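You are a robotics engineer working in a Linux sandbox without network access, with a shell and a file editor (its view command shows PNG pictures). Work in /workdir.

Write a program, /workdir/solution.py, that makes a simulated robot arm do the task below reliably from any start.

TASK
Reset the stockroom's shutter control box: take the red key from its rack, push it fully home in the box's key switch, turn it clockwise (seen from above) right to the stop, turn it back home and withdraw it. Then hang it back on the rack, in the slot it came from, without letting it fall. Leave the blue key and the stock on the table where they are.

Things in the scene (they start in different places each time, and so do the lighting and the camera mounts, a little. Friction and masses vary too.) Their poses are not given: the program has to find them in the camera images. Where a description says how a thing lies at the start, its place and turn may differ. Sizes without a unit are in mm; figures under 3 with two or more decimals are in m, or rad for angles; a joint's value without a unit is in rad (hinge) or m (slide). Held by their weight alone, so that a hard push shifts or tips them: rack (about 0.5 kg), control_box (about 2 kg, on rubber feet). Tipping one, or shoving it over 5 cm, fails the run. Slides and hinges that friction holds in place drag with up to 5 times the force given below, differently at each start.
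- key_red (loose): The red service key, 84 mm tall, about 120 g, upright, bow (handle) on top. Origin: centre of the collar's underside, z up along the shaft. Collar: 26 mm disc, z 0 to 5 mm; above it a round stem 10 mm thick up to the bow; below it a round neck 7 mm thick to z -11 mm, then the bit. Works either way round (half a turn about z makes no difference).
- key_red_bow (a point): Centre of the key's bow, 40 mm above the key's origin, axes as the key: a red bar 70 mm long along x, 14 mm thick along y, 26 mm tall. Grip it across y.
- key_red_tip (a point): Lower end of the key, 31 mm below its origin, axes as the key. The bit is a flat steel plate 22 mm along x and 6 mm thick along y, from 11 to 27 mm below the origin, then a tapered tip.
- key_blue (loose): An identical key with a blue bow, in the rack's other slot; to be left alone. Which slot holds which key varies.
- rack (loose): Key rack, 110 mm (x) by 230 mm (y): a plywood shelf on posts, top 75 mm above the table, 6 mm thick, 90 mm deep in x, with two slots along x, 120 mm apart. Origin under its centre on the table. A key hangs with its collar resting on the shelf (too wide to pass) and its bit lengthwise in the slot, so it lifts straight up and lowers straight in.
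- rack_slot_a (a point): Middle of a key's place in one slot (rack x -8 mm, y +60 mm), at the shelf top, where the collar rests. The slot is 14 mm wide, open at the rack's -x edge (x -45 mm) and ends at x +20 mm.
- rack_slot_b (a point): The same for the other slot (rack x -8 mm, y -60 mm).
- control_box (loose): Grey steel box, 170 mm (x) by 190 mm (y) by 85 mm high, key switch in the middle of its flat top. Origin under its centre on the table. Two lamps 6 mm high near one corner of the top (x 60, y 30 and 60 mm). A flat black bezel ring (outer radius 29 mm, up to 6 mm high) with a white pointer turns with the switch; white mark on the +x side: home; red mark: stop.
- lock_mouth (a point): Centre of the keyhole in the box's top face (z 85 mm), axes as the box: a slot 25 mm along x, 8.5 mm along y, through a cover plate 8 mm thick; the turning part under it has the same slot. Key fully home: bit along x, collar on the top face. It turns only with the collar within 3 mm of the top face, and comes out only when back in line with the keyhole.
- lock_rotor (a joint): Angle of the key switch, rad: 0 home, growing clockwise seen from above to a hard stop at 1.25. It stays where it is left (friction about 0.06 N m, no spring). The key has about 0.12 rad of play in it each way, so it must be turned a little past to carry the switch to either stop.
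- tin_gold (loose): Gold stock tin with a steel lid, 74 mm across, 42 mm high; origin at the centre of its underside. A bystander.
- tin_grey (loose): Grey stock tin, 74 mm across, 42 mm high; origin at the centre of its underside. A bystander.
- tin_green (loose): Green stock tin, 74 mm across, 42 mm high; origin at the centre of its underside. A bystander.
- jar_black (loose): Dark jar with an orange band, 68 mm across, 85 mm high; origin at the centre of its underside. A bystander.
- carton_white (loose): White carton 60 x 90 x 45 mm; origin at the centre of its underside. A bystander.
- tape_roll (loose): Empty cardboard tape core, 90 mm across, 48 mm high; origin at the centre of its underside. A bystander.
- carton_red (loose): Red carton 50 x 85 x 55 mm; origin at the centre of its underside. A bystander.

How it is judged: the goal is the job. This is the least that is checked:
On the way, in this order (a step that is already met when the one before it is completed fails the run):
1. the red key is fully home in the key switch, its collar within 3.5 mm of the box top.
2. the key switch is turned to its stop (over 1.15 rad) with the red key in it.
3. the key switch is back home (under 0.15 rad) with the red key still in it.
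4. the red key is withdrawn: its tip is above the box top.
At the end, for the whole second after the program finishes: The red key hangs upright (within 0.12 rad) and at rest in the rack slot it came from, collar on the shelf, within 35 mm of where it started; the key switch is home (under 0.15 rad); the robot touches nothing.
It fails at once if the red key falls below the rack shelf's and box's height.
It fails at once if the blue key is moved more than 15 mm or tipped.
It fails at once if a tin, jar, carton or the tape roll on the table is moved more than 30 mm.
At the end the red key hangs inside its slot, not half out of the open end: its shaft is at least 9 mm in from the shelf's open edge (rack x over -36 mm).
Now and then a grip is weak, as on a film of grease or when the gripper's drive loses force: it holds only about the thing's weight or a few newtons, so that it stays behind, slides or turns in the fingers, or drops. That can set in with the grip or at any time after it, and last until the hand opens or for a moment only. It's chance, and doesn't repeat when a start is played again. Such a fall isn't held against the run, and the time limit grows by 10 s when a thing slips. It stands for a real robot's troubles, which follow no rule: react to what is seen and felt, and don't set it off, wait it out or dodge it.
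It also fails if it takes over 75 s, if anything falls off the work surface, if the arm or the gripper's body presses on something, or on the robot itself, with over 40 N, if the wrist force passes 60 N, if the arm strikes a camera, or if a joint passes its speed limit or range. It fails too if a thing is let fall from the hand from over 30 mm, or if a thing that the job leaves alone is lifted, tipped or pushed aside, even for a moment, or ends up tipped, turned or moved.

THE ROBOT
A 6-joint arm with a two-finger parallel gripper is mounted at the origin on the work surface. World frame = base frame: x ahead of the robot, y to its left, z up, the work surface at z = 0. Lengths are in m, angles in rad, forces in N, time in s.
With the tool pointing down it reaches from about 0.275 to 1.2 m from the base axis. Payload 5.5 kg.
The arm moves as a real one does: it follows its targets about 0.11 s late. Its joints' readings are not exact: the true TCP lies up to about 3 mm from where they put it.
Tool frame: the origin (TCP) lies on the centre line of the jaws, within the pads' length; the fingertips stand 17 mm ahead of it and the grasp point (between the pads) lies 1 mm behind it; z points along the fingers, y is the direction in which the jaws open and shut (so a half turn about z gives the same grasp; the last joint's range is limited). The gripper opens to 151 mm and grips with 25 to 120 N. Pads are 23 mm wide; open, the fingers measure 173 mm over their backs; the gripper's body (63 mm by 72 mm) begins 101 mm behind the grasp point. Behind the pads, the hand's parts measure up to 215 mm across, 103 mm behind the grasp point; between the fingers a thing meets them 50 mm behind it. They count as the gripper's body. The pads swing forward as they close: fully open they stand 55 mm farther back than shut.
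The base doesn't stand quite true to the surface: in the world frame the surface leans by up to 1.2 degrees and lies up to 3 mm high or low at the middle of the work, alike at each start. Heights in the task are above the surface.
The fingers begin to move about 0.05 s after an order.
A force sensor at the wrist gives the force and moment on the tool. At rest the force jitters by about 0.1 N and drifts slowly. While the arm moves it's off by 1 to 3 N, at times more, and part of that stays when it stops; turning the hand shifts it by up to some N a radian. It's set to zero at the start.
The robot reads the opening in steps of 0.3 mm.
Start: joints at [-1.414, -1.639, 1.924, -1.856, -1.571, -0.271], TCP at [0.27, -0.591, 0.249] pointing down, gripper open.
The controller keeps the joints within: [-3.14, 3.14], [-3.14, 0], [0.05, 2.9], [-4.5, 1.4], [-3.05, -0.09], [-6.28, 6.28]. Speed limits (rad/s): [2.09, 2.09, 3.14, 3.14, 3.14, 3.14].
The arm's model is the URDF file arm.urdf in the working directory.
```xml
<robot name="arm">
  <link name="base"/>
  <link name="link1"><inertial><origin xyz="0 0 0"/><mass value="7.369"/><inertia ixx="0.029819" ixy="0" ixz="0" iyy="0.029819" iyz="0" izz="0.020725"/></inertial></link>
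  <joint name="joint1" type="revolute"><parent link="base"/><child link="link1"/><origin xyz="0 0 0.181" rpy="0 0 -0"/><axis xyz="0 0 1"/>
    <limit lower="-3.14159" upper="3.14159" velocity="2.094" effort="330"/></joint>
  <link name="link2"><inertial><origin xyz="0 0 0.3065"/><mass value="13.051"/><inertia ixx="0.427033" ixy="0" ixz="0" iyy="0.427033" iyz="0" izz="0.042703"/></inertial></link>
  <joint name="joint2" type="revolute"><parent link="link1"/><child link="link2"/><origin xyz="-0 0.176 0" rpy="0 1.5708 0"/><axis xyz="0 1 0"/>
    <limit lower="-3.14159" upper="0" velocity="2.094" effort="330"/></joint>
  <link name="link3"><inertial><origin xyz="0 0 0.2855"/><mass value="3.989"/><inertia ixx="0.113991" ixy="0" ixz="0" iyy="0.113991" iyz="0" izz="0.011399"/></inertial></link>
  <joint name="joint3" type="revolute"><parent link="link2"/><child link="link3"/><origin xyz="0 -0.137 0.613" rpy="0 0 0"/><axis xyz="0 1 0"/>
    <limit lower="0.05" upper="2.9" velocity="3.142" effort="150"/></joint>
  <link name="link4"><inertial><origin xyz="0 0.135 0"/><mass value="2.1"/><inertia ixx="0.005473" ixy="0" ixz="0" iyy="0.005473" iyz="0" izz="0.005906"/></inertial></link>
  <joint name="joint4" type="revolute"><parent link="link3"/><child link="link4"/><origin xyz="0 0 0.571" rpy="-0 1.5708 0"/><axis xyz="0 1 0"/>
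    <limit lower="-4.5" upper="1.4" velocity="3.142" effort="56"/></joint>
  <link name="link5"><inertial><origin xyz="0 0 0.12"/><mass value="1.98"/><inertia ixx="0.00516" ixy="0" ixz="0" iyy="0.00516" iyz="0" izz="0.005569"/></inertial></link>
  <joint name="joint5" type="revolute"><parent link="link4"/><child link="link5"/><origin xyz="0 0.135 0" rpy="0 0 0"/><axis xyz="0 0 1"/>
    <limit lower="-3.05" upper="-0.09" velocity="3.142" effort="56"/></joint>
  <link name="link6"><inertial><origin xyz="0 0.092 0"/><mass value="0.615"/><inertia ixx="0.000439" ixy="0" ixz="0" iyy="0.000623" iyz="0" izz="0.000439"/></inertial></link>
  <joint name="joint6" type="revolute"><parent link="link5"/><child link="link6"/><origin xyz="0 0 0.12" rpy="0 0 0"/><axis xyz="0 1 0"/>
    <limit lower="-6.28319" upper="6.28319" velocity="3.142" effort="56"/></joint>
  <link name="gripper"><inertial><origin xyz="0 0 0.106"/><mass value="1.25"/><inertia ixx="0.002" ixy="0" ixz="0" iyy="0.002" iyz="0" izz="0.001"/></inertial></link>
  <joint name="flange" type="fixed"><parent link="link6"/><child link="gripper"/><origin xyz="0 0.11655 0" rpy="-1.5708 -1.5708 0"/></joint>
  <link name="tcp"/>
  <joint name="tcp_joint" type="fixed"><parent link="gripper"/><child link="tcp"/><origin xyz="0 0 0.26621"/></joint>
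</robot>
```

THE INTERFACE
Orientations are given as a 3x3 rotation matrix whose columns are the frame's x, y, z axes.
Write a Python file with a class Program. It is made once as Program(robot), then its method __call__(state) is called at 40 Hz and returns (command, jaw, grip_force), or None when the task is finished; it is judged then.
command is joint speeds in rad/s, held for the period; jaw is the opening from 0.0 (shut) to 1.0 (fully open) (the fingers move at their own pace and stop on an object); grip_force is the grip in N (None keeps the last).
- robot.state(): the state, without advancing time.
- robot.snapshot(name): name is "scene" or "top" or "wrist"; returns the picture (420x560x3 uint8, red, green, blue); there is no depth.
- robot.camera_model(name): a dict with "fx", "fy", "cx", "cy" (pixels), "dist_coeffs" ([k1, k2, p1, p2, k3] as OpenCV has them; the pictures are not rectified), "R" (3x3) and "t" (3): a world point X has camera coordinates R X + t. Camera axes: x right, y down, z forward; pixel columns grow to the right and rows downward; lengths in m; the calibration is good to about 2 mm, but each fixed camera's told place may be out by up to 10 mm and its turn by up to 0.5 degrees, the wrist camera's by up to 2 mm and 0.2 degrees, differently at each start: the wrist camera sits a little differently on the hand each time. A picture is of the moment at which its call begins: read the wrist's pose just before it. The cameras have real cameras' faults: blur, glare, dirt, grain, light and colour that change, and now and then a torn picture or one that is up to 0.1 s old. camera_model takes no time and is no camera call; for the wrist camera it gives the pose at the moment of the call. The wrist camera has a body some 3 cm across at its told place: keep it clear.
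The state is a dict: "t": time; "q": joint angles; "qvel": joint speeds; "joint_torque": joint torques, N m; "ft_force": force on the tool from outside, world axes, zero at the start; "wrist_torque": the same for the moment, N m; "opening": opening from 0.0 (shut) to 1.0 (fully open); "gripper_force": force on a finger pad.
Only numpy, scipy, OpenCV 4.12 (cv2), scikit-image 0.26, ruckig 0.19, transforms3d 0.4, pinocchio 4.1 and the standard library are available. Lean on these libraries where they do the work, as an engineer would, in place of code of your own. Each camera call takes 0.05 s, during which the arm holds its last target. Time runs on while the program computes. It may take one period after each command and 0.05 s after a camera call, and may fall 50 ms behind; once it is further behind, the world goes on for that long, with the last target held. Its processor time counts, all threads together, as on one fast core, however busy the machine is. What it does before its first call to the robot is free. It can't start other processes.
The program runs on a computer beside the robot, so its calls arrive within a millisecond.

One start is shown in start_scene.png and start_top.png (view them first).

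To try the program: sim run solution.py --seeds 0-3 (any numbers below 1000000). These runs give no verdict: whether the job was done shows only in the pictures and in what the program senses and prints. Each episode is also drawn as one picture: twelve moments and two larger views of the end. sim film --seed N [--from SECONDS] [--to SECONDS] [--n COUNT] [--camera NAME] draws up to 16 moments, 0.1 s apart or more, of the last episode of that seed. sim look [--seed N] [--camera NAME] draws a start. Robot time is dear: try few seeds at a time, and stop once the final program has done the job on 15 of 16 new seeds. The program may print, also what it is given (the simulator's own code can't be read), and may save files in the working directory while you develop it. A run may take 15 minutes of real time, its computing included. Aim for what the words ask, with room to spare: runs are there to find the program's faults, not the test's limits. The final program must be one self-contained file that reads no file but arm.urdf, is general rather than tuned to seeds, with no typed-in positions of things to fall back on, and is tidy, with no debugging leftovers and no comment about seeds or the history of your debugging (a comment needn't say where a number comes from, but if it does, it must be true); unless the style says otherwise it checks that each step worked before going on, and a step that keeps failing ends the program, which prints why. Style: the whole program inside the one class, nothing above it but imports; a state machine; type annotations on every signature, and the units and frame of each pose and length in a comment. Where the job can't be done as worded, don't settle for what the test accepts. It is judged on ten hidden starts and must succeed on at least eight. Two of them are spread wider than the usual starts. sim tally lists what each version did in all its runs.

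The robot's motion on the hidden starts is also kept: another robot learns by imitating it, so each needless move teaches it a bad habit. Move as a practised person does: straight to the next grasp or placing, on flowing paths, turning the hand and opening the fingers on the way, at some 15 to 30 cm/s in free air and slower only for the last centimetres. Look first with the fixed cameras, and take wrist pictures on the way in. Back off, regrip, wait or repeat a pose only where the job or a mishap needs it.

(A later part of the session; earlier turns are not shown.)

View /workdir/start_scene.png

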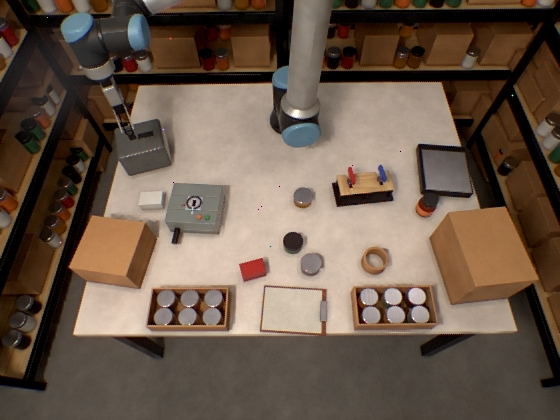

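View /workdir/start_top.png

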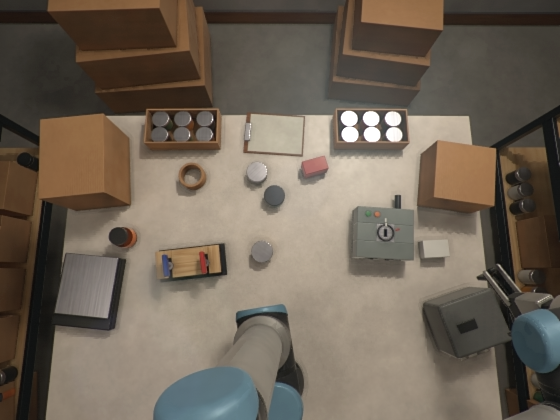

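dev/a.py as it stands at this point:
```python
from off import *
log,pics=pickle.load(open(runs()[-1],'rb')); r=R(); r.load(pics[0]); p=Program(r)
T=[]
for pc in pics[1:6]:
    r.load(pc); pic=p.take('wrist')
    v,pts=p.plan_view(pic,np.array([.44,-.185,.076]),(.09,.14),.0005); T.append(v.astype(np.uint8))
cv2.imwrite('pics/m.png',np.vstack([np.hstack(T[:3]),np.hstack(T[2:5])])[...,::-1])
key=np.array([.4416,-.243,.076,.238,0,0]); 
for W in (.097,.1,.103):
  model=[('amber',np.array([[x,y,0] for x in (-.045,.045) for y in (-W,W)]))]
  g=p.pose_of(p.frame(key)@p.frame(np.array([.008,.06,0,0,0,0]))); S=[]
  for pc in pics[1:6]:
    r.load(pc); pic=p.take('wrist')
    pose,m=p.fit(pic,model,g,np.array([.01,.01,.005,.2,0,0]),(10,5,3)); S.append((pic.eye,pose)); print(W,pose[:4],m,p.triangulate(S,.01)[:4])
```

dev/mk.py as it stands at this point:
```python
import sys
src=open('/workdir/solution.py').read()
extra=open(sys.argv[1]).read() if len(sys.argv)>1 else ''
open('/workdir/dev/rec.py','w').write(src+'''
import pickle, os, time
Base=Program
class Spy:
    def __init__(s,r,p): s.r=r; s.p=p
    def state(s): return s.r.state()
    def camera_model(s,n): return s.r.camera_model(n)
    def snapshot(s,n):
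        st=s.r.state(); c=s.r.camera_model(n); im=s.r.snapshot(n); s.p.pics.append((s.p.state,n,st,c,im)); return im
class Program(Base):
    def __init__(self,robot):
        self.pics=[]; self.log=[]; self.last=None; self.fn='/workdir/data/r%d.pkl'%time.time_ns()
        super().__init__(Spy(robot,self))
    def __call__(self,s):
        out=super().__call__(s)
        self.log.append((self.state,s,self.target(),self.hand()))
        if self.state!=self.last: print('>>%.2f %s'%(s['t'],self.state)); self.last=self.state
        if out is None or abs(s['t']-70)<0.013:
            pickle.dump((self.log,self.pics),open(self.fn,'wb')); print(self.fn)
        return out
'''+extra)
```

```bash
cd /workdir; cp solution.py dev/v1.py; cat > solution.py <<'E'
import itertools
from collections import Counter, deque
from collections.abc import Callable, Generator
from types import SimpleNamespace
from typing import Any

import cv2
import numpy as np
import pinocchio as pin
from numpy import ndarray
from ruckig import InputParameter, OutputParameter, Ruckig, Synchronization
from scipy.optimize import least_squares
from scipy.spatial.transform import Rotation


class Program:
    """Takes the red key from its rack, works the key switch with it and hangs it back.

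    Units are m, rad, s, N and N m. A pose is [x, y, z, yaw, pitch, roll] (turns about z, y, x),
    in the world frame unless a comment says otherwise. The hand frame is the tool frame turned
    half a turn about its x axis, so that a hand pointing down has z up, as an upright key has.

    Each state is a generator that yields one joint speed command per period and returns the
    name of the next state:

        survey > reach > grip > lift > carry > insert > turn_to_stop > turn_home
               > withdraw > bring_back > hang > release > done

    A key that slips is put down in the rack or the switch and taken again by regrip.
    """

    Steps = Generator[ndarray, None, Any]
    Model = list[tuple[str, ndarray]]  # convex parts: colour, points (m, the thing's frame)
    Picture = SimpleNamespace          # see take()
    Sights = list[tuple[ndarray, ndarray]]  # camera place (m, world), pose seen from there

    DT = 0.025                                 # s, control period
    FLIP = np.diag([1.0, -1.0, -1.0, 1.0])     # hand frame in the tool frame
    UP = np.array([0, 0, 1.0, 0, 0, 0])        # pose step of 1 m along world z
    STROKE, OPEN = 0.151, 0.045                # m, jaw gap: widest, and for passing the bow
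    GRIP = 60.0                                # N
    LEVER = 0.43                               # m, wrist moment per side force on the key's bit
    BOW_Z, TIP_Z = 0.040, -0.031               # m, key frame
    BOW_HALF = np.array([0.035, 0.007, 0.013])    # m, key frame
    SHELF_HALF = np.array([0.045, 0.105, 0.003])  # m, rack frame
    SLOT_Y = 0.060                             # m, rack frame, either side
    SHELF_Z, BOX_Z = 0.075, 0.085              # m above the table
    LAMPS = {"green": (0.060, 0.060), "amber": (0.060, 0.030)}  # m, box frame
    CRUISE_Z = 0.185                           # m, world: a carried key's origin clears all below
    TABLE_MIDDLE, TABLE_HALF = (0.56, 0.0), (0.32, 0.64)  # m, world: the area searched
    TRAVEL, PLAY = 1.25, 0.12                  # rad: the switch's range, the key's play each way
    STOP_TORQUE = 0.45                         # N m, above the switch's greatest friction
    TRIES = 5                                  # entries into one state before giving up

    def __init__(self, robot: Any) -> None:
        cv2.setNumThreads(1)
        self.arm = pin.buildModelFromUrdf("arm.urdf")
        self.arm_data = self.arm.createData()
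        self.tcp_id = self.arm.getFrameId("tcp")
        self.build_models()

        self.robot = robot
        self.now = robot.state()
        self.q = self.now["q"].copy()  # rad, the joint targets that the commands add up to
        self.planner = Ruckig(6, self.DT)
        self.plan, self.planned = InputParameter(6), OutputParameter(6)
        self.plan.current_position = self.hand()
        self.plan.max_acceleration = [0.8, 0.8, 0.8, 4.0, 4.0, 4.0]
        self.plan.max_jerk = [6.0, 6.0, 8.0, 30.0, 30.0, 30.0]
        self.plan.per_dof_synchronization = [
            Synchronization.No if axis == 2 else Synchronization.Time for axis in range(6)]
        self.gap = self.STROKE              # m, ordered jaw gap
        self.wrenches = deque(maxlen=12)    # latest wrist readings (N, N m, world axes)
        self.bias = np.zeros(6)             # the reading with nothing touched

        self.rack = np.zeros(6)       # pose of the middle of the shelf's top
        self.lock = np.zeros(6)       # pose of the keyhole's mouth
        self.home = np.zeros(6)       # pose of the key hanging in its slot
        self.key = np.zeros(6)        # pose of the key while the hand is off it
        self.held = np.zeros(6)       # pose of the gripped key in the hand frame
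        self.held_seen = np.zeros(6)  # the same as pictures show it, to tell a slip by
        self.slipped = False          # the key has moved in the present grip
        self.in_lock = False          # the key was last seated in the switch, not the rack
        self.stops_reached = 0        # 1 once turned to the stop, 2 once back home
        self.state = "survey"
        self.machine = self.run()

    def __call__(self, state: dict) -> tuple[ndarray, float, float] | None:
        self.now = state
        self.wrenches.append(np.r_[state["ft_force"], state["wrist_torque"]])
        command = next(self.machine, None)
        return None if command is None else (command, self.gap / self.STROKE, self.GRIP)

    def run(self) -> Steps:
        """Steps through the states; one that has to be repeated too often ends the program."""
        entries = Counter()
        while self.state not in ("done", "failed"):
            entries[self.state] += 1
            if entries[self.state] > self.TRIES:
                self.state = self.report(f"giving up: {self.state} keeps failing", "failed")
            else:
                self.state = yield from getattr(self, self.state)()

    def report(self, trouble: str, next_state: str) -> str:
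        print(f"{self.now['t']:.1f} s, {self.state}: {trouble}")
        return next_state

    # ---------------------------------------------------------------- states

    def survey(self) -> Steps:
        """Finds the rack, the red key and the switch roughly with a fixed camera."""
        for camera in ("top", "scene"):
            picture = self.take(camera)
            keys = self.spot_keys(picture)
            lock = self.spot_lock(picture, np.r_[self.TABLE_MIDDLE, self.BOX_Z], self.TABLE_HALF, 0.003)
            yield self.fly(self.target())
            if keys is not None and lock is not None:
                (self.key, self.rack), self.lock = keys, lock
                return "reach"
        return self.report("the keys or the switch can't be seen", "survey")

    def reach(self) -> Steps:
        """Brings the open fingers round the bow, measuring rack and key on the way in."""
        self.gap = self.OPEN
        sights = []
        seen = yield from self.approach(
            lambda: self.key + self.BOW_Z * self.UP, lambda: self.sight_rack(sights),
            marks=(0.20, 0.12, 0.05, 0.012), headroom=0.055)
        if not seen:
            return self.report("the wrist camera doesn't show the key in its rack", "survey")
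        slot = self.relative(self.rack, self.key)  # rack frame
        self.home = self.compose(self.rack, np.r_[slot[0], np.sign(slot[1]) * self.SLOT_Y, np.zeros(4)])
        return "grip"

    def grip(self) -> Steps:
        """Closes on the bow and measures where the key sits between the fingers."""
        goal = self.key + self.BOW_Z * self.UP
        while not self.near(goal, 0.004):
            yield self.fly(goal, 0.15)
        self.gap = 0.0
        for _ in range(30):
            yield self.fly(goal)
            if self.now["gripper_force"] > 0.7 * self.GRIP:
                break
        if not (self.holding() and self.measure_grip()):
            return self.report("no firm grip on the bow", "regrip")
        if self.in_lock:
            return ("turn_to_stop", "turn_home", "withdraw")[self.stops_reached]
        return "hang" if self.stops_reached == 2 else "lift"

    def lift(self) -> Steps:
        """Lifts the key straight out of its slot and sees that it has come along."""
        start = self.target()
        goal = start + (self.CRUISE_Z - self.key[2]) * self.UP
        while self.hand()[2] < start[2] + 0.020:
            yield self.fly(goal, 0.15)
        if not self.watch_grip(self.take("wrist")) or self.slipped:
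            yield from self.put_back(start)
            return self.report("the key stayed behind", "regrip")
        while self.hand()[2] < start[2] - self.TIP_Z:
            yield self.fly(goal)
        return "carry"

    def carry(self) -> Steps:
        """Carries the key to just above the keyhole, measuring the switch on the way in."""
        sights = []
        seen = yield from self.approach(
            lambda: self.hand_for(self.lock + (0.004 - self.TIP_Z) * self.UP),
            lambda: self.sight_lock(sights), marks=(0.20, 0.13, 0.07, 0.03), headroom=0.02)
        if not self.holding():
            return self.report("the key has slipped out", "find_key")
        if not seen:
            return self.report("the wrist camera doesn't show the switch", "bring_back")
        return "insert"

    def insert(self) -> Steps:
        """Pushes the key home in the switch."""
        if not (yield from self.seat(self.lock, 0.0025)):
            return self.report("the key won't go in", "bring_back" if self.holding() else "find_key")
        self.in_lock = True
        print("seat",(self.key_in_hand()-self.lock).round(4))
        self.lock[:3] = self.key_in_hand()[:3]
        return self.report("the key moved in the fingers", "regrip") if self.slipped else "turn_to_stop"

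    def turn_to_stop(self) -> Steps:
        if not (yield from self.turn(-self.TRAVEL - self.PLAY, -1)):
            return self.report("the switch didn't reach its stop", "regrip")
        self.stops_reached = 1
        return "turn_home"

    def turn_home(self) -> Steps:
        if not (yield from self.turn(self.PLAY, 1)):
            return self.report("the switch didn't get home", "regrip")
        self.stops_reached = 2
        return "withdraw"

    def withdraw(self) -> Steps:
        """Turns the key back out of its play, in line with the keyhole, and draws it out."""
        for _ in range(40):
            astray = self.key_angle(self.target())
            if abs(astray) < 0.02:
                break
            yield self.slide(0.0, -np.clip(10 * astray, -0.8, 0.8))
        start = self.target()
        for height, speed in ((0.003, 0.02), (0.022, 0.07)):
            while self.hand()[2] < start[2] + height:
                yield self.slide(speed, -5 * self.key_angle(self.target()))
                if self.load()[2] < -15.0:
                    yield from self.put_back(start)
                    self.stops_reached = 1
                    return self.report("the key is caught in the switch", "turn_home")
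        if not self.watch_grip(self.take("wrist")) or self.slipped:
            yield from self.put_back(start)
            return self.report("the key stayed behind", "regrip")
        while self.hand()[2] < start[2] - self.TIP_Z:
            yield self.slide(0.12, 0.0)
        return "bring_back"

    def bring_back(self) -> Steps:
        """Carries the key to just above its slot, with a look at the grip on the way in."""
        yield from self.approach(
            lambda: self.hand_for(self.home + (0.004 - self.TIP_Z) * self.UP),
            lambda: self.watch_grip(self.take("wrist")), marks=(0.04,), headroom=0.02)
        return "hang" if self.holding() else self.report("the key has slipped out", "find_key")

    def hang(self) -> Steps:
        """Lowers the key until its collar rests on the shelf."""
        if not (yield from self.seat(self.home, 0.005)):
            return self.report("the key won't go into its slot", "bring_back" if self.holding() else "find_key")
        self.in_lock = False
        print("hung",(self.key_in_hand()-self.home).round(4))
        return "release" if self.stops_reached == 2 else "regrip"

    def release(self) -> Steps:
        """Lets go, rises clear of the key and sees that it hangs in its place."""
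        yield from self.let_go()
        goal = self.target() + 0.06 * self.UP
        while not self.near(goal, 0.004):
            yield self.fly(goal)
        for _ in range(3):
            key = self.sight_key(self.take("wrist"), self.home)
            if key is not None and np.linalg.norm((key - self.home)[:2]) < 0.012:
                return "done"
            yield self.fly(goal)
        return self.report("the key isn't hanging in its place", "regrip")

    def regrip(self) -> Steps:
        """Opens the fingers and looks where the key stands in the rack or the switch."""
        seat = self.lock if self.in_lock else self.home
        yield from self.let_go()
        for _ in range(3):
            key = self.sight_key(self.take("wrist"), np.r_[seat[:3], self.hand()[3], 0, 0])
            if key is not None:
                self.key = key
                return "grip"
            yield self.fly(self.target())
        return self.report("the key isn't where it was put down", "find_key")

    def find_key(self) -> Steps:
        yield self.fly(self.target())
        return self.report("key lost", "failed")

    # ---------------------------------------------------------------- moves shared by states

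    def approach(self, place: Callable[[], ndarray], look: Callable[[], bool],
                 marks: tuple[float, ...], headroom: float) -> Steps:
        """Flies the hand in one arc over everything and down to the pose place().

        look() takes a picture, which may shift place(), at each of the marks (m, level distance
        still to go), and says whether place() is now sure. Until it is sure and the hand is over
        it, the hand keeps headroom (m) above it. Returns whether the hand got there.
        """
        loaded = self.holding()
        sure, spare_looks = False, 6
        for step in itertools.count():
            if loaded and not self.holding():
                return False
            goal = place()
            away = np.linalg.norm((goal - self.hand())[:2])  # m
            if marks and away < marks[0]:
                marks = tuple(mark for mark in marks if mark < away)
                sure = look()
            elif not marks and not sure and step % 4 == 0:
                if not spare_looks:
                    return False
                sure, spare_looks = look(), spare_looks - 1
            goal = place()
            if away > 0.085:
                goal[2] = self.CRUISE_Z - (self.held[2] if loaded else -self.BOW_Z)
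            elif marks or not sure or away > 0.012:
                goal[2] += headroom
            elif away < 0.001 and self.target()[2] < goal[2] + 0.004:
                return True
            yield self.fly(goal, 0.15)

    def seat(self, seat: ndarray, stride: float) -> Steps:
        """Lowers the key until its collar rests at the pose seat; returns whether it does.

        If the tip lands beside the opening, it is tried again stride (m) to one side.
        """
        self.bias = np.median(self.wrenches, axis=0)
        for x, y in ((0, 0), (1, 0), (-1, 0), (0, 1), (0, -1), (2, 0), (-2, 0), (1, 1), (-1, -1)):
            if x or y:
                self.report("the key's tip met an edge", self.state)
                offset = np.array([x * stride, 0.8 * y * stride, 0.003 - self.TIP_Z, 0, 0, 0])  # seat frame
                goal = self.hand_for(self.compose(seat, offset))
                while self.hand()[2] < goal[2] - 0.002:
                    yield self.slide(0.03, 0.0)
                while not self.near(goal, 0.0007):
                    yield self.fly(goal)
            yield from self.press_down(seat[2])
            self.watch_grip(self.take("wrist"))
            if not self.holding():
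                return False
            if self.key_in_hand()[2] - seat[2] < (0.010 if self.slipped else 0.005):
                return True
        while self.key_in_hand()[2] < seat[2] + 0.010 - self.TIP_Z:
            yield self.slide(0.05, 0.0)
        return False

    def press_down(self, level: float) -> Steps:
        """Lowers the key toward a collar height of level (m, world) until it goes no further."""
        touching = False
        heights = deque(maxlen=20)  # m, the collar over level during the present touch
        while self.holding():
            height, lead = self.key_in_hand()[2] - level, self.hand()[2] - self.target()[2]  # m
            touching = self.load()[2] > (3.0 if touching else 5.0)
            if touching:
                heights.append(height)
                # The arm is stiff: a target 0.4 mm below the hand presses with under 10 N.
                speed = max((lead - 0.0004) / self.DT, -0.005)
            else:
                heights.clear()
                # Slow where the tip enters and where the collar lands.
                speed = -np.interp(height - lead, (0.002, 0.007, 0.020, 0.026, 0.034, 0.044),
                                   (0.010, 0.035, 0.035, 0.016, 0.016, 0.050))
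            stalled = len(heights) >= (3 if height < 0.005 else 20) and heights[0] - height < 0.0004
            if stalled or height < -0.006:
                return
            yield self.slide(speed, 0.0)

    def turn(self, end: float, sense: int) -> Steps:
        """Turns the key until it meets the stop expected at end; returns whether it was felt.

        end is in rad from the keyhole's line, anticlockwise from above; sense is the turn's sign.
        """
        level = self.hand()[2] + 0.0003  # m, world: the collar just off the box
        speed = 0.0
        for step in itertools.count():
            to_go = sense * (end - self.key_angle(self.hand()))  # rad
            if to_go < -0.25 or not self.holding():
                return False
            if step > 8 and -sense * self.load()[5] > self.STOP_TORQUE:
                print("stop",to_go,self.load().round(2))
                return to_go < 0.06
            speed = min(speed + 5.0 * self.DT, np.clip(3.0 * to_go, 0.3, 1.2))
            yield self.slide(5.0 * (level - self.target()[2]), sense * speed)

    def put_back(self, start: ndarray) -> Steps:
        """Lowers the hand to the pose start, which it rose from, or until the key bears on its seat."""
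        while self.target()[2] > start[2] and self.load()[2] < 5.0 and self.holding():
            yield self.slide(-0.02, 0.0)

    def let_go(self) -> Steps:
        """Stops the hand and opens the fingers."""
        self.gap, goal = self.OPEN, self.target()
        for _ in range(30):
            yield self.fly(goal)
            if self.now["opening"] * self.STROKE > self.OPEN - 0.012:
                return

    # ---------------------------------------------------------------- poses and motion

    @staticmethod
    def frame(pose: ndarray) -> ndarray:
        matrix = np.eye(4)
        matrix[:3, 3], matrix[:3, :3] = pose[:3], pin.rpy.rpyToMatrix(pose[5], pose[4], pose[3])
        return matrix

    @staticmethod
    def pose_of(matrix: ndarray) -> ndarray:
        return np.r_[matrix[:3, 3], pin.rpy.matrixToRpy(matrix[:3, :3].copy())[::-1]]

    def compose(self, base: ndarray, local: ndarray) -> ndarray:
        """The pose local, given in base's frame, in the frame that base is given in."""
        return self.pose_of(self.frame(base) @ self.frame(local))

    def relative(self, base: ndarray, pose: ndarray) -> ndarray:
        """pose in base's frame."""
        return self.pose_of(np.linalg.inv(self.frame(base)) @ self.frame(pose))

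    def placed(self, pose: ndarray, points: ndarray) -> ndarray:
        """points (m), given in pose's frame, in the frame that pose is given in."""
        matrix = self.frame(pose)
        return points @ matrix[:3, :3].T + matrix[:3, 3]

    @staticmethod
    def wrap(angle: float) -> float:
        """angle (rad) less whole half turns, which make no difference to the key."""
        return (angle + np.pi / 2) % np.pi - np.pi / 2

    def kinematics(self, q: ndarray) -> ndarray:
        """The hand frame in the world (4x4, m) at the joint angles q."""
        pin.framesForwardKinematics(self.arm, self.arm_data, q)
        return self.arm_data.oMf[self.tcp_id].homogeneous @ self.FLIP

    def hand(self) -> ndarray:
        """The hand's pose as the joints read it."""
        return self.pose_of(self.kinematics(self.now["q"]))

    def target(self) -> ndarray:
        """The hand's pose as last ordered."""
        return np.array(self.plan.current_position)

    def near(self, goal: ndarray, within: float) -> bool:
        """Whether the hand is within (m) of the pose goal, and turned like it."""
        error = goal - self.hand()
        return bool(np.linalg.norm(error[:3]) < within and np.linalg.norm(error[3:]) < 0.03)

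    def key_in_hand(self) -> ndarray:
        """The gripped key's pose."""
        return self.compose(self.hand(), self.held)

    def hand_for(self, key: ndarray) -> ndarray:
        """The hand pose that puts the gripped key at the pose key, either way round."""
        key = np.r_[key[:3], self.wrap(key[3]), 0, 0]
        return self.pose_of(self.frame(key) @ np.linalg.inv(self.frame(self.held)))

    def key_angle(self, hand: ndarray) -> float:
        """The gripped key's turn (rad, anticlockwise) from the keyhole's line at the pose hand."""
        middle = -self.TRAVEL / 2
        return self.wrap(hand[3] - self.lock[3] - middle) + middle

    def holding(self) -> bool:
        """Whether the fingers are closed on something as thick as the bow."""
        return self.gap == 0.0 and 0.008 < self.now["opening"] * self.STROKE < 0.017

    def load(self) -> ndarray:
        """Force (N) and moment (N m) of contact on the tool, world axes."""
        return self.wrenches[-1] - self.bias

    def fly(self, goal: ndarray, climb: float = 0.2) -> ndarray:
        """Joint speeds for one period of a smooth move to the hand pose goal, at climb (m/s) in z."""
        self.plan.target_position = goal
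        self.plan.max_velocity = [0.25, 0.28, climb, 1.2, 1.0, 1.0]
        self.planner.update(self.plan, self.planned)
        self.planned.pass_to_input(self.plan)
        return self.track()

    def slide(self, rise: float, spin: float) -> ndarray:
        """Joint speeds that raise (m/s) and spin (rad/s) the key, giving way to side forces on it."""
        moment = self.load()[3:]
        side = np.array([-moment[1], moment[0]]) / self.LEVER  # N; steadier than the force reading
        give = np.clip(0.0007 * (side - np.clip(side, -0.7, 0.7)), -0.008, 0.008)  # m/s
        arm = (self.target() - self.compose(self.target(), self.held))[:2]  # m, from the key's axis
        speed = np.r_[give + spin * np.array([-arm[1], arm[0]]), rise, spin, 0, 0]
        self.plan.current_position = self.target() + speed * self.DT
        self.plan.current_velocity, self.plan.current_acceleration = speed, np.zeros(6)
        return self.track()

    def track(self) -> ndarray:
        """Joint speeds that bring the joint targets to the ordered hand pose in one period."""
        wanted, q = self.frame(self.target()), self.q.copy()
        for _ in range(2):
            reached = self.kinematics(q)
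            error = np.r_[wanted[:3, 3] - reached[:3, 3], pin.log3(wanted[:3, :3] @ reached[:3, :3].T)]
            jacobian = pin.computeFrameJacobian(self.arm, self.arm_data, q, self.tcp_id, pin.LOCAL_WORLD_ALIGNED)
            q += np.linalg.lstsq(jacobian, error, rcond=1e-3)[0]
        speeds = (q - self.q) / self.DT
        speeds /= max(1.0, np.max(np.abs(speeds) / (0.8 * self.arm.velocityLimit)))
        self.q += speeds * self.DT
        return speeds

    # ---------------------------------------------------------------- measuring with the wrist camera

    def sight_rack(self, sights: Sights) -> bool:
        """Updates the rack's and the hanging key's poses; returns whether they are sure."""
        picture = self.take("wrist")
        slot = self.relative(self.rack, self.key)  # rack frame
        key = self.spot_bow(picture, self.key, np.linspace(-0.16, 0.16, 5), "red", 0.04)[1]
        guess = self.rack + np.r_[(key - self.key)[:2], np.zeros(4)]
        rack, match = self.fit(picture, self.shelf_model, guess, (0.01, 0.01, 0.005, 0.2, 0, 0), (14, 6, 3))
        print("rack",rack.round(4)[:4],round(match,2))
        if match < 0.4:
            self.rack, self.key = guess, key
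            return False
        sights.append((picture.eye, rack))
        self.rack, sure = self.triangulate(sights)
        key[2] = rack[2]
        key, match = self.fit(picture, self.bow_model, key, (0.01, 0.01, 0, 0.2, 0, 0), (6, 3))
        self.key = self.compose(self.rack, self.relative(rack, key) if match > 0.4 else slot)
        print("  key",self.relative(rack,key).round(4)[:4],round(match,2),self.rack.round(4)[:4],sure)
        return sure and match > 0.4

    def sight_lock(self, sights: Sights) -> bool:
        """Updates the switch's pose and checks the grip; returns whether the pose is sure."""
        picture = self.take("wrist")
        self.watch_grip(picture)
        guess = self.spot_lock(picture, self.lock[:3], (0.076, 0.076), 0.002)
        lock, match = self.fit(picture, self.lock_model, self.lock if guess is None else guess,
                               (0.01, 0.01, 0.005, 0.2, 0, 0), (5, 3))
        if match > 0.5:
            sights.append((picture.eye, lock))
        if not sights:
            return False
        self.lock, sure = self.triangulate(sights)
        print("lock",lock.round(4)[:4],round(match,2),self.lock.round(4)[:4],sure)
        return sure

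    def sight_key(self, picture: Picture, guess: ndarray) -> ndarray | None:
        """The pose of the key standing upright near the pose guess and at its height, if seen."""
        picture.fingers = False
        key = self.spot_bow(picture, guess, np.linspace(-0.4, 0.4, 9), "red", 0.02)[1]
        key, match = self.fit(picture, self.bow_model, key, (0.01, 0.01, 0, 0.2, 0, 0), (6, 3))
        print("stands",(key-guess).round(4)[:4],round(match,2))
        return key if match > 0.4 else None

    def measure_grip(self) -> bool:
        """Measures the freshly gripped key's pose in the hand; returns whether it was seen."""
        guess = np.r_[self.relative(self.hand(), self.key)[:3], 0, 0, 0]  # hand frame
        for _ in range(3):
            picture = self.from_hand(self.take("wrist"))
            self.held, match = self.fit(picture, self.bow_model, guess, (0.003, 0.003, 0, 0, 0, 0), (7, 3))
            if match > 0.4:
                self.held_seen = self.fit_slip(picture, self.held)[0]
                print("held",guess.round(4)[:3],self.held.round(4)[:3],self.held_seen.round(4),round(match,2))
                self.slipped = False
                return True
        return False

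    def watch_grip(self, picture: Picture) -> bool:
        """Follows the key if it has moved between the fingers; returns whether they still hold it."""
        if not self.holding():
            return False
        picture = self.from_hand(picture)
        bow = self.bow_model[0][1]
        for attempt in range(2):
            seen, match = self.fit_slip(picture, self.held_seen)
            before, after = (self.project(picture.camera, self.placed(pose, bow)) for pose in (self.held_seen, seen))
            print("  watch",(seen-self.held_seen).round(4),round(match,2),np.abs(after - before).max().round(1))
            if match > 0.4 and np.abs(after - before).max() < 3.0:
                return True
            if attempt == 0:  # a torn or dazzled picture mustn't pass for a slip
                picture = self.from_hand(self.take("wrist"))
        guesses = [self.held_seen + [0, 0, drop, 0, tilt, 0]
                   for drop in (0.012, 0, -0.010, -0.020) for tilt in (-0.25, 0, 0.25)]
        guess = max(guesses, key=lambda pose: len(self.trace(picture, self.bow_model, pose, 4).points))
        seen, match = self.fit_slip(picture, guess)
        print("  slip",(seen-self.held_seen).round(4),round(match,2))
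        if match > 0.4:
            self.held, self.held_seen = self.held + seen - self.held_seen, seen
        self.slipped = True
        return True

    def fit_slip(self, picture: Picture, guess: ndarray) -> tuple[ndarray, float]:
        """Fits the gripped key's pose (hand frame) in the ways that it can slide between the pads."""
        return self.fit(picture, self.bow_model, guess, (0.002, 0, 0.008, 0, 0.06, 0), (7, 3))

    @staticmethod
    def triangulate(sights: Sights) -> tuple[ndarray, bool]:
        """The level pose that best agrees with the sights, and whether most of them bear it out.

        A picture gives direction much better than distance, and a late one is wrong altogether.
        """
        eyes, poses = map(np.array, zip(*sights))
        rays = poses[:, :3] - eyes
        rays /= np.linalg.norm(rays, axis=1, keepdims=True)

        def misses(point: ndarray) -> ndarray:
            offsets = point - poses[:, :3]  # m, world
            along = (offsets * rays).sum(1, keepdims=True)
            return np.c_[(offsets - along * rays) / 0.0005, along / 0.002].ravel()

        point = least_squares(misses, poses[-1, :3], loss="soft_l1", x_scale=0.001).x
        agree = np.linalg.norm(misses(point).reshape(-1, 4), axis=1) < 3.5
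        yaw = poses[-1, 3] + np.median(Program.wrap(poses[-3:, 3] - poses[-1, 3]))
        return np.r_[point, yaw, 0, 0], bool(agree.sum() >= max(2, len(sights) / 2))

    # ---------------------------------------------------------------- pictures

    def build_models(self) -> None:
        """Sets up the outlines that are fitted to pictures (m, each in its thing's frame)."""
        cube = np.array(list(itertools.product((-1, 1), repeat=3)))
        ball = Rotation.create_group("I").apply([0.30, 0.50, 0.81])
        circle = np.array([[np.cos(a), np.sin(a), 0] for a in np.arange(32) * np.pi / 16])
        rounded = (cube * (self.BOW_HALF - 0.003))[:, None] + 0.003 * ball
        self.bow_model = [("red", rounded.reshape(-1, 3) + [0, 0, self.BOW_Z])]
        self.shelf_model = [("amber", (cube - [0, 0, 1]) * self.SHELF_HALF)]
        self.lock_model = [
            ("dark", cube[::2] * [0.0125, 0.00425, 0]),   # keyhole
            ("dark", 0.029 * circle + [0, 0, 0.003]),     # bezel ring, outside
            ("light", 0.0235 * circle + [0, 0, 0.003]),   # bezel ring, inside
            *((colour, np.vstack([0.0085 * circle + [x, y, z] for z in (0.001, 0.005)]))
              for colour, (x, y) in self.LAMPS.items())]

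    def take(self, name: str) -> Picture:
        """A picture with its camera model, the camera's place (m, world) and the hand's pose."""
        self.now = self.robot.state()
        camera = self.robot.camera_model(name)
        image = cv2.medianBlur(self.robot.snapshot(name), 3).astype(np.float32)
        return SimpleNamespace(image=image, camera=camera, eye=-camera["R"].T @ camera["t"],
                               hand=self.hand(), fingers=name == "wrist")

    def from_hand(self, picture: Picture) -> Picture:
        """The wrist picture with its camera model in the hand frame."""
        camera, hand = picture.camera, self.frame(picture.hand)
        camera = {**camera, "R": camera["R"] @ hand[:3, :3], "t": camera["R"] @ hand[:3, 3] + camera["t"]}
        return SimpleNamespace(image=picture.image, camera=camera, fingers=False)

    @staticmethod
    def project(camera: dict, points: ndarray) -> ndarray:
        """Pixels (column, row) of an array of points (m, in the camera model's frame)."""
        seen = points @ camera["R"].T + camera["t"]
        x, y = seen[..., 0] / seen[..., 2], seen[..., 1] / seen[..., 2]
        k1, k2, p1, p2, k3 = camera["dist_coeffs"]
        r = np.minimum(x * x + y * y, 2.0)  # the lens model folds back far outside the picture
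        radial = 1 + r * (k1 + r * (k2 + r * k3))
        return np.stack([camera["fx"] * (x * radial + 2 * p1 * x * y + p2 * (r + 2 * x * x)) + camera["cx"],
                         camera["fy"] * (y * radial + p1 * (r + 2 * y * y) + 2 * p2 * x * y) + camera["cy"]], -1)

    @staticmethod
    def sample(picture: Picture, pixels: ndarray) -> ndarray:
        """The colours at a two-dimensional array of pixels."""
        return cv2.remap(picture.image, pixels.astype(np.float32), None, cv2.INTER_LINEAR,
                         borderMode=cv2.BORDER_REPLICATE)

    @staticmethod
    def tint(rgb: ndarray, colour: str) -> ndarray:
        """How much of a colour there is, largely whatever the exposure; about 1 for a clear case."""
        r, g, b = np.moveaxis(rgb, -1, 0)
        total = r + g + b + 40
        if colour == "red":
            return np.clip((r - g - np.abs(g - b)) / total / 0.15, 0, 1)
        if colour == "blue":
            return np.clip((b - np.maximum(r, g)) / total / 0.15, 0, 1)
        if colour == "green":
            return (g - (r + b) / 2) / total / 0.15
        if colour == "amber":
            return (r - b) / total / 0.2
        return np.log(total) if colour == "light" else -np.log(total)

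    def plan_view(self, picture: Picture, centre: ndarray, half: tuple[float, float],
                  cell: float) -> tuple[ndarray, ndarray]:
        """The picture laid on a level grid about centre, and the grid's points (all m, world)."""
        x, y = (np.arange(-extent, extent + cell / 2, cell) for extent in half)
        points = np.stack(np.meshgrid(x, y, [0.0], indexing="ij"), -1)[:, :, 0] + centre
        return self.sample(picture, self.project(picture.camera, points)), points

    @staticmethod
    def peaks(score: ndarray, count: int) -> list[tuple[int, int]]:
        """The cells of the highest local maxima."""
        rows, columns = np.nonzero(score == cv2.dilate(score, np.ones((15, 15))))
        return [(rows[i], columns[i]) for i in np.argsort(-score[rows, columns])[:count]]

    def spot_bow(self, picture: Picture, guess: ndarray, turns: ndarray, colour: str,
                 span: float) -> tuple[float, ndarray]:
        """Score and pose of the likeliest upright key within span (m) and turns (rad) of guess."""
        cell, size = 0.002, 23  # m; cells from the template's middle to its edge
        view, points = self.plan_view(picture, guess[:3] + [0, 0, self.BOW_Z], (span + size * cell,) * 2, cell)
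        shade = self.tint(view, colour)
        x, y = np.mgrid[-size:size + 1, -size:size + 1] * cell
        found = []
        for yaw in guess[3] + turns:
            along = np.abs(x * np.cos(yaw) + y * np.sin(yaw))   # m, key frame
            across = np.abs(y * np.cos(yaw) - x * np.sin(yaw))  # m, key frame
            bar = np.clip((0.036 - along) / cell, 0, 1) * np.clip((0.009 - across) / cell, 0, 1)
            rim = (along < 0.044) * (across < 0.022) - bar
            template = (bar / bar.sum() - rim / rim.sum()).astype(np.float32)
            _, score, _, (column, row) = cv2.minMaxLoc(cv2.matchTemplate(shade, template, cv2.TM_CCORR))
            found.append((score, np.r_[points[row + size, column + size, :2], guess[2], yaw, 0, 0]))
        return max(found, key=lambda candidate: candidate[0])

    def spot_keys(self, picture: Picture) -> tuple[ndarray, ndarray] | None:
        """Rough poses of the red key and the rack, from a red and a blue bow side by side."""
        view, points = self.plan_view(picture, np.r_[self.TABLE_MIDDLE, self.SHELF_Z + self.BOW_Z], self.TABLE_HALF, 0.004)
        blobs = {}
        for colour in ("red", "blue"):
            shade = self.tint(view, colour)
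            score = cv2.GaussianBlur(shade, (0, 0), 3) - cv2.GaussianBlur(shade, (0, 0), 6)
            blobs[colour] = [points[cell][:2] for cell in self.peaks(score, 6)]
        best_score, best = 0.15, None
        for red, blue in itertools.product(blobs["red"], blobs["blue"]):
            if abs(np.linalg.norm(red - blue) - 2 * self.SLOT_Y) > 0.025:
                continue
            yaw = self.wrap(np.arctan2(*(blue - red)[::-1]) + np.pi / 2)
            (red_score, red_key), (blue_score, blue_key) = (
                self.spot_bow(picture, np.r_[place, self.SHELF_Z, yaw, 0, 0], np.linspace(-0.2, 0.2, 5), colour, 0.02)
                for place, colour in ((red, "red"), (blue, "blue")))
            if min(red_score, blue_score) > best_score:
                best_score, best = min(red_score, blue_score), (red_key, (red_key + blue_key) / 2)
        return best

    def spot_lock(self, picture: Picture, centre: ndarray, half: tuple[float, float],
                  cell: float) -> ndarray | None:
        """Rough pose of the keyhole within half of centre (m, world): a black ring with its lamps."""
        view, points = self.plan_view(picture, centre, half, cell)
        size = round(0.036 / cell)
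        radius = np.hypot(*np.mgrid[-size:size + 1, -size:size + 1]) * cell  # m, from the keyhole
        black = np.clip(0.5 + np.maximum(0.0028 - np.abs(radius - 0.0262), 0.007 - radius) / cell, 0, 1)
        ring = cv2.matchTemplate(self.tint(view, "dark"), black.astype(np.float32), cv2.TM_CCOEFF_NORMED)
        yaws = np.arange(-np.pi, np.pi, 0.03)
        best_score, best = 0.6, None
        for row, column in self.peaks(ring, 4):
            mouth = points[row + size, column + size]
            lamps = np.zeros(len(yaws))
            for colour, (x, y) in self.LAMPS.items():
                places = mouth + Rotation.from_euler("z", yaws[:, None]).apply([x, y, 0])
                shade = self.tint(self.sample(picture, self.project(picture.camera, places[None])), colour)[0]
                lamps += np.clip(shade - np.median(shade), 0, 0.6)
            lamps = np.convolve(lamps, np.hanning(9) / 4, "same")
            score = ring[row, column] + 0.4 * lamps.max()
            if score > best_score:
                best_score, best = score, np.r_[mouth, yaws[lamps.argmax()], 0, 0]
        return best

    def unhidden(self, picture: Picture, points: ndarray) -> ndarray:
        """Which points (m, world) the wrist camera sees past the fingers and a gripped key."""
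        to_hand = self.relative(picture.hand, np.zeros(6))
        eye, rays = self.placed(to_hand, picture.eye), self.placed(to_hand, points)
        rays -= eye
        x, y, _ = (eye - rays * eye[2] / rays[:, 2:]).T  # m, hand frame: the rays at the TCP's level
        half_gap = self.now["opening"] * self.STROKE / 2
        fingers = (x < 0.022) & (np.abs(y) > half_gap - 0.006) & (np.abs(y) < half_gap + 0.020)
        links = (x < 0.002) & (np.abs(y) > half_gap - 0.006) & (np.abs(y) < half_gap + 0.065)
        key = self.holding() & (x < 0.043) & (np.abs(y) < 0.016)
        return ~(fingers | links | key)

    def trace(self, picture: Picture, model: Model, pose: ndarray, reach: float) -> SimpleNamespace:
        """Looks for the model's colour edges within reach (pixels) of its outline at pose."""
        offsets = np.arange(-reach, reach + 0.25, 0.5)
        size = np.array(picture.image.shape[1::-1])
        rows = []
        for part, (colour, cloud) in enumerate(model):
            corners = self.project(picture.camera, self.placed(pose, cloud))
            hull = cv2.convexHull(corners.astype(np.float32), returnPoints=False)[:, 0]
            hull = np.r_[hull, hull[0]]
            sides = np.diff(corners[hull], axis=0)
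            lengths = np.linalg.norm(sides, axis=1)
            arc = np.r_[0, np.cumsum(lengths)]
            stations = np.arange(1.0, arc[-1], max(2.0, arc[-1] / 200))
            side = np.searchsorted(arc, stations) - 1
            share = ((stations - arc[side]) / lengths[side])[:, None]
            points = cloud[hull[side]] * (1 - share) + cloud[hull[side + 1]] * share  # m, model frame
            normals = np.c_[sides[side, 1], -sides[side, 0]] / lengths[side, None]
            pixels = self.project(picture.camera, self.placed(pose, points))
            visible = np.all((pixels > 6) & (pixels < size - 6), axis=1)
            if picture.fingers:
                visible &= self.unhidden(picture, self.placed(pose, points))

            profile = self.tint(self.sample(picture, pixels[:, None] + offsets[:, None] * normals[:, None]), colour)
            fall = cv2.GaussianBlur(profile[:, :-2] - profile[:, 2:], (7, 1), 1.2, borderType=cv2.BORDER_REPLICATE)
            peak = fall[:, 1:-1].argmax(1) + 1
            before, top, after = (fall[np.arange(len(peak)), peak + i] for i in (-1, 0, 1))
            shift = offsets[peak + 1] + 0.25 * (before - after) / np.minimum(before - 2 * top + after, -1e-6)
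            found = (top > 0.04) & (top >= before) & (top >= after)
            edges = pixels + shift[:, None] * normals
            rows.append(np.c_[points, normals, edges, np.full(len(peak), part), found][visible])
        sought = np.vstack(rows)
        kept = sought[sought[:, 8] > 0]
        return SimpleNamespace(points=kept[:, :3], normals=kept[:, 3:5], pixels=kept[:, 5:7],
                               parts=kept[:, 7].astype(int), sought=len(sought))

    def fit(self, picture: Picture, model: Model, guess: ndarray, freedom: tuple[float, ...],
            reaches: tuple[float, ...]) -> tuple[ndarray, float]:
        """The model's pose fitted to the picture's edges, and the share of its outline that matches.

        freedom is how far (m, rad) each of guess's coordinates may be out; 0 keeps it fixed. Each
        part may also swell or shrink, as glare and blur make it. There is one round per reach.
        """
        axes = np.diag(freedom)[np.nonzero(freedom)]
        free = len(axes)

        def misses(x: ndarray, edges: SimpleNamespace) -> ndarray:
            pixels = self.project(picture.camera, self.placed(guess + x[:free] @ axes, edges.points))
            return np.r_[((pixels - edges.pixels) * edges.normals).sum(1) + x[free + edges.parts], 0.7 * x]

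        x = np.zeros(free + len(model))
        for reach in reaches:
            edges = self.trace(picture, model, guess + x[:free] @ axes, reach)
            x = least_squares(misses, x, args=(edges,), loss="soft_l1", f_scale=0.4, max_nfev=7).x
        matched = np.sum(np.abs(misses(x, edges)[:-len(x)]) < 1.2)
        return guess + x[:free] @ axes, matched / max(edges.sought, 40)
E
python dev/mk.py; sim run dev/rec.py --seeds 0,2,3,4
```

```text
seed 0: ran (20.94 s, 0.12 s of it while the program computed)
  peaks (forces smoothed over 0.04 s; joint_speed as a share of its limit): {'wrist_N': 11.39, 'joint_speed': 0.38}
  printed:
    >>0.00 survey
    >>0.19 reach
    rack [ 0.5026  0.1436  0.0827 -0.2778] 0.13
    rack [ 0.4982  0.1455  0.0749 -0.2967] 0.81
      key [-0.0052  0.0625  0.      0.0637] 0.56 [ 0.4982  0.1455  0.0749 -0.2967] False
    rack [ 0.4979  0.1463  0.074  -0.2998] 0.94
      key [-0.0067  0.0614  0.      0.0779] 0.92 [ 0.498   0.146   0.074  -0.2983] True
    rack [ 0.4992  0.1476  0.0773 -0.3002] 0.81
      key [-0.008   0.0598  0.      0.0537] 0.86 [ 0.4981  0.1464  0.0742 -0.2998] True
    >>4.27 grip
    held [-0.0001 -0.     -0.0401] [ 0.0026 -0.0015 -0.0401] [ 0.0027 -0.0015 -0.041   0.     -0.0099  0.    ] 0.49
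    >>4.57 lift
      watch [-0.0003  0.      0.0005  0.      0.0363  0.    ] 0.52 2.9
    >>5.09 carry
      watch [-0.0055  0.     -0.0012  0.      0.1472  0.    ] 0.45 6.0
      watch [-0.0034  0.     -0.0022  0.      0.0742  0.    ] 0.5 2.9
    lock [ 0.6212 -0.2843  0.0846  0.1526] 0.93 [ 0.6212 -0.2843  0.0846  0.1526] False
      watch [-0.0003  0.     -0.0002  0.      0.0117  0.    ] 0.53 0.7
    lock [ 0.6213 -0.284   0.0849  0.1542] 0.92 [ 0.6213 -0.2841  0.0848  0.1534] True
      watch [-0.0004  0.     -0.0012  0.     -0.0002  0.    ] 0.53 0.5
    lock [ 0.6216 -0.2836  0.0861  0.1555] 0.93 [ 0.6214 -0.2839  0.0852  0.1542] True
      watch [ 0.0008  0.     -0.0022  0.     -0.0409  0.    ] 0.49 2.0
    lock [ 0.6218 -0.2834  0.0867  0.1575] 0.94 [ 0.6215 -0.2837  0.0856  0.1555] True
    >>7.89 insert
      watch [-0.0004  0.      0.0002  0.      0.0121  0.    ] 0.57 0.5
    seat [ 0.0004 -0.0007  0.0028 -0.     -0.0007 -0.0009]
    >>9.42 turn_to_stop
    stop -0.06005507898989415 [0.38 1.91 3.24 0.84 0.04 0.49]
    >>11.27 turn_home
    stop -0.05987063751685462 [ 1.81 -1.81 -1.46 -0.69 -0.79 -0.47]
    >>13.24 withdraw
      watch [-0.0014  0.     -0.0025  0.      0.0163  0.    ] 0.54 0.9
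    >>14.32 bring_back
      watch [-0.0023  0.     -0.001   0.      0.0557  0.    ] 0.61 2.3
    >>16.97 hang
      watch [-0.0003  0.      0.0002  0.      0.0149  0.    ] 0.63 0.9
    hung [ 0.0002  0.0001  0.0002  0.     -0.0003  0.0002]
    >>18.69 release
    stands [0.0005 0.0007 0.     0.0013] 0.94
    >>19.59 done
    /workdir/data/r1799216603612174304.pkl
seed 2: ran (20.09 s, 0.29 s of it while the program computed)
  peaks (forces smoothed over 0.04 s; joint_speed as a share of its limit): {'wrist_N': 12.9, 'joint_speed': 0.38}
  printed:
    >>0.00 survey
    >>0.23 reach
    rack [ 0.583   0.2087  0.0637 -0.2497] 0.85
      key [-0.0064 -0.057   0.     -0.0172] 0.92 [ 0.583   0.2087  0.0637 -0.2497] False
    rack [ 0.5833  0.2032  0.073  -0.2466] 0.73
      key [-0.007  -0.0571  0.     -0.0208] 0.33 [ 0.583   0.2054  0.0685 -0.2481] True
    rack [ 0.5833  0.2032  0.0738 -0.2482] 0.91
      key [-0.0082 -0.0581  0.     -0.0218] 0.95 [ 0.5831  0.2038  0.0713 -0.2482] True
    rack [ 0.5829  0.2047  0.0703 -0.248 ] 0.91
      key [-0.0076 -0.0598  0.     -0.0148] 0.86 [ 0.583   0.2043  0.0704 -0.248 ] True
    >>4.21 grip
    held [-0.0001 -0.     -0.0401] [-0.0005 -0.0012 -0.0401] [-0.0002 -0.0012 -0.0407  0.     -0.0208  0.    ] 0.55
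    >>4.48 lift
      watch [ 0.0007  0.      0.0007  0.     -0.0056  0.    ] 0.53 0.4
    >>5.01 carry
      watch [-0.0002  0.      0.0008  0.      0.0222  0.    ] 0.63 1.4
    lock [ 0.5522 -0.1697  0.0848 -0.3259] 0.95 [ 0.5522 -0.1697  0.0848 -0.3259] False
      watch [ 0.0007  0.     -0.0002  0.     -0.0109  0.    ] 0.75 0.9
    lock [ 0.5527 -0.1695  0.0849 -0.323 ] 0.97 [ 0.5525 -0.1696  0.0849 -0.3244] True
      watch [0.0006 0.     0.0005 0.     0.0029 0.    ] 0.66 1.1
    lock [ 0.5531 -0.1694  0.0851 -0.3189] 0.93 [ 0.5527 -0.1695  0.085  -0.323 ] True
      watch [ 0.0014  0.      0.0009  0.     -0.01    0.    ] 0.6 1.1
    lock [ 0.5533 -0.1693  0.0855 -0.3169] 0.93 [ 0.5529 -0.1694  0.0851 -0.3189] True
    >>6.98 insert
      watch [ 0.001   0.      0.0011  0.     -0.0101  0.    ] 0.53 0.5
    seat [ 0.0005 -0.0001 -0.0018  0.0001 -0.0003 -0.0001]
    >>9.01 turn_to_stop
    stop -0.060071978106868595 [ 0.94  1.36 -0.13  0.66 -0.9   0.51]
    >>10.86 turn_home
    stop -0.05983946653947536 [-0.96 -1.71 -2.42 -1.13  0.12 -0.47]
    >>12.83 withdraw
      watch [0.0017 0.     0.0022 0.     0.0018 0.    ] 0.5 2.0
    >>13.91 bring_back
      watch [-0.0003  0.      0.0007  0.      0.032   0.    ] 0.52 2.5
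    >>15.83 hang
      watch [ 0.0004  0.     -0.0005  0.     -0.0157  0.    ] 0.64 0.8
    hung [-0.0001  0.      0.0002 -0.0022 -0.0004  0.0001]
    >>17.71 release
    stands [0.0003 0.0005 0.     0.    ] 0.94
    >>18.61 done
    /workdir/data/r1799216603612073839.pkl
seed 3: ran (20.62 s, 0.12 s of it while the program computed)
  peaks (forces smoothed over 0.04 s; joint_speed as a share of its limit): {'wrist_N': 7.98, 'joint_speed': 0.38}
  printed:
    >>0.00 survey
    >>0.19 reach
    rack [ 0.4383 -0.166   0.0679  0.0491] 0.74
      key [-0.0103  0.0665  0.     -0.0197] 0.92 [ 0.4383 -0.166   0.0679  0.0491] False
    rack [ 0.4377 -0.1662  0.068   0.0456] 0.66
      key [-0.011   0.0629  0.     -0.0095] 0.73 [ 0.438  -0.1662  0.0682  0.0473] True
    rack [ 0.4371 -0.1681  0.0695  0.0434] 0.18
    rack [ 0.4374 -0.1674  0.0729  0.0429] 0.55
      key [-0.0108  0.0604  0.     -0.0048] 0.95 [ 0.438  -0.1673  0.0713  0.0456] True
    >>3.27 grip
    held [-0.0001  0.0001 -0.0402] [-0.0009 -0.0009 -0.0402] [ 0.0007 -0.0009 -0.0389  0.     -0.0196  0.    ] 0.41
    >>3.54 lift
      watch [-0.0003  0.     -0.0004  0.     -0.0217  0.    ] 0.48 2.4
    >>4.17 carry
      watch [ 0.0008  0.     -0.0005  0.     -0.0485  0.    ] 0.52 3.5
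      watch [ 0.0024  0.     -0.0016  0.     -0.1003  0.    ] 0.54 5.7
      slip [ 0.0024  0.     -0.0016  0.     -0.1003  0.    ] 0.54
    lock [ 0.5035  0.2018  0.0877 -0.2351] 0.82 [ 0.5035  0.2018  0.0877 -0.2351] False
      watch [-0.0013  0.     -0.0006  0.      0.0418  0.    ] 0.54 2.5
    lock [ 0.5032  0.2024  0.0875 -0.2377] 0.82 [ 0.5034  0.2022  0.0874 -0.2364] True
      watch [-0.0002  0.      0.0002  0.      0.0145  0.    ] 0.53 1.1
    lock [ 0.503   0.2034  0.0854 -0.2415] 0.86 [ 0.5032  0.2028  0.0863 -0.2377] True
      watch [-0.0016  0.      0.0019  0.      0.0585  0.    ] 0.53 2.9
    lock [ 0.5029  0.2038  0.0844 -0.2419] 0.93 [ 0.5031  0.2033  0.0854 -0.2415] True
    >>6.34 insert
      watch [ 0.0011  0.      0.0027  0.     -0.0136  0.    ] 0.63 1.3
    seat [ 0.001  -0.     -0.0061 -0.     -0.0001 -0.    ]
    8.7 s, insert: the key moved in the fingers
    >>8.67 regrip
    stands [-0.0057  0.      0.     -0.1041] 0.75
    >>8.92 grip
    held [-0.0001 -0.0003 -0.0402] [ 0.0014 -0.0012 -0.0402] [ 0.0049 -0.0012 -0.0412  0.     -0.1121  0.    ] 0.45
    >>9.69 turn_to_stop
    stop -0.06363398289164879 [ 3.24  1.42 -0.46  0.64 -0.89  0.51]
    >>11.52 turn_home
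    stop -0.05896630526483693 [ 2.36 -1.7  -1.59 -0.89 -0.29 -0.52]
    >>13.49 withdraw
      watch [0.0008 0.     0.0007 0.     0.0084 0.    ] 0.47 1.7
    >>14.57 bring_back
      watch [ 0.0013  0.      0.0024  0.     -0.0065  0.    ] 0.53 0.7
    >>16.59 hang
      watch [-0.0018  0.     -0.0001  0.      0.0842  0.    ] 0.46 5.9
      watch [-0.0011  0.     -0.0004  0.      0.0676  0.    ] 0.39 5.4
      slip [-0.0011  0.     -0.0004  0.      0.0676  0.    ] 0.39
    hung [ 0.0003 -0.0002  0.0003 -0.     -0.0005 -0.0005]
    >>18.32 release
    stands [0.0003 0.0001 0.     0.0051] 0.98
    >>19.27 done
    /workdir/data/r1799216603612109766.pkl
seed 4: ran (23.36 s, 0.06 s of it while the program computed)
  peaks (forces smoothed over 0.04 s; joint_speed as a share of its limit): {'wrist_N': 16.64, 'joint_speed': 0.38}
  printed:
    >>0.00 survey
    >>0.13 reach
    rack [ 0.5755  0.323   0.0751 -0.2559] 0.84
      key [-0.0057 -0.0566  0.     -0.0292] 0.94 [ 0.5755  0.323   0.0751 -0.2559] False
    rack [ 0.5713  0.3323  0.0481 -0.259 ] 0.07
    rack [ 0.5752  0.3256  0.0699 -0.2538] 0.85
      key [-0.0082 -0.0571  0.     -0.0112] 0.92 [ 0.5755  0.3249  0.0724 -0.2549] True
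    rack [ 0.5746  0.3272  0.0656 -0.2553] 0.79
      key [-0.0071 -0.0589  0.     -0.0169] 0.91 [ 0.5754  0.3259  0.0706 -0.2553] True
    >>4.53 grip
    held [-0.0001 -0.0001 -0.0401] [ 0.0007 -0.0012 -0.0401] [ 0.0013 -0.0012 -0.0398  0.     -0.0129  0.    ] 0.54
    >>4.81 lift
      watch [0.0003 0.     0.0007 0.     0.0233 0.    ] 0.46 2.5
    >>5.33 carry
      watch [-0.0001  0.     -0.0016  0.     -0.0157  0.    ] 0.58 1.0
    lock [ 0.5035 -0.2974  0.0844 -0.2362] 0.78 [ 0.5035 -0.2974  0.0844 -0.2362] False
      watch [ 0.0008  0.      0.0009  0.     -0.001   0.    ] 0.65 0.8
    lock [ 0.5035 -0.2988  0.0807 -0.2276] 0.83 [ 0.5036 -0.2981  0.083  -0.2319] True
      watch [ 0.0018  0.      0.0007  0.     -0.0341  0.    ] 0.69 1.3
    lock [ 0.5038 -0.2977  0.0828 -0.2288] 0.86 [ 0.5038 -0.2978  0.0833 -0.2288] True
      watch [ 0.0051  0.      0.0027  0.     -0.1061  0.    ] 0.69 4.1
      watch [ 0.0042  0.      0.0021  0.     -0.0847  0.    ] 0.72 3.0
      slip [ 0.0042  0.      0.0021  0.     -0.0847  0.    ] 0.72
    lock [ 0.5037 -0.2972  0.0831 -0.2317] 0.87 [ 0.5039 -0.2976  0.0836 -0.2288] True
    >>8.33 insert
      watch [-0.0022  0.     -0.0018  0.      0.0387  0.    ] 0.61 1.4
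    9.1 s, insert: the key's tip met an edge
      watch [ 0.0007  0.     -0.0005  0.     -0.0203  0.    ] 0.63 1.0
    seat [ 0.0039 -0.0011  0.0043  0.     -0.001  -0.0008]
    10.7 s, insert: the key moved in the fingers
    >>10.73 regrip
    stands [-0.0054  0.0025  0.      0.0042] 0.79
    >>10.98 grip
    held [-0.0001  0.0001 -0.0402] [ 0.0021 -0.001  -0.0402] [ 0.0013 -0.001  -0.0407  0.      0.016   0.    ] 0.61
    >>11.68 turn_to_stop
    stop -0.058986882365078985 [-1.93  1.4   2.32  0.09  0.62  0.46]
    >>13.53 turn_home
    stop -0.0599902710046859 [ 0.67  0.6  -0.17 -0.13 -0.35 -0.48]
    >>15.51 withdraw
      watch [-0.0015  0.     -0.0006  0.      0.0448  0.    ] 0.54 2.3
    >>16.58 bring_back
      watch [ 0.0002  0.     -0.0001  0.     -0.0101  0.    ] 0.43 0.7
    >>19.53 hang
      watch [ 0.0006  0.     -0.0016  0.     -0.053   0.    ] 0.43 3.5
      watch [ 0.0006  0.     -0.0014  0.     -0.0491  0.    ] 0.39 3.3
      slip [ 0.0006  0.     -0.0014  0.     -0.0491  0.    ] 0.39
    hung [ 0.0004  0.0001  0.0026  0.     -0.0007  0.0003]
    >>21.06 release
    stands [-0.0027  0.0013  0.     -0.0003] 0.84
    >>22.01 done
    /workdir/data/r1799216603612424916.pkl
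seed 0 drawn, picture: /workdir/pics/film_9_0.png
seed 2 drawn, picture: /workdir/pics/film_9_2.png
seed 3 drawn, picture: /workdir/pics/film_9_3.png
seed 4 drawn, picture: /workdir/pics/film_9_4.png
4 run
```

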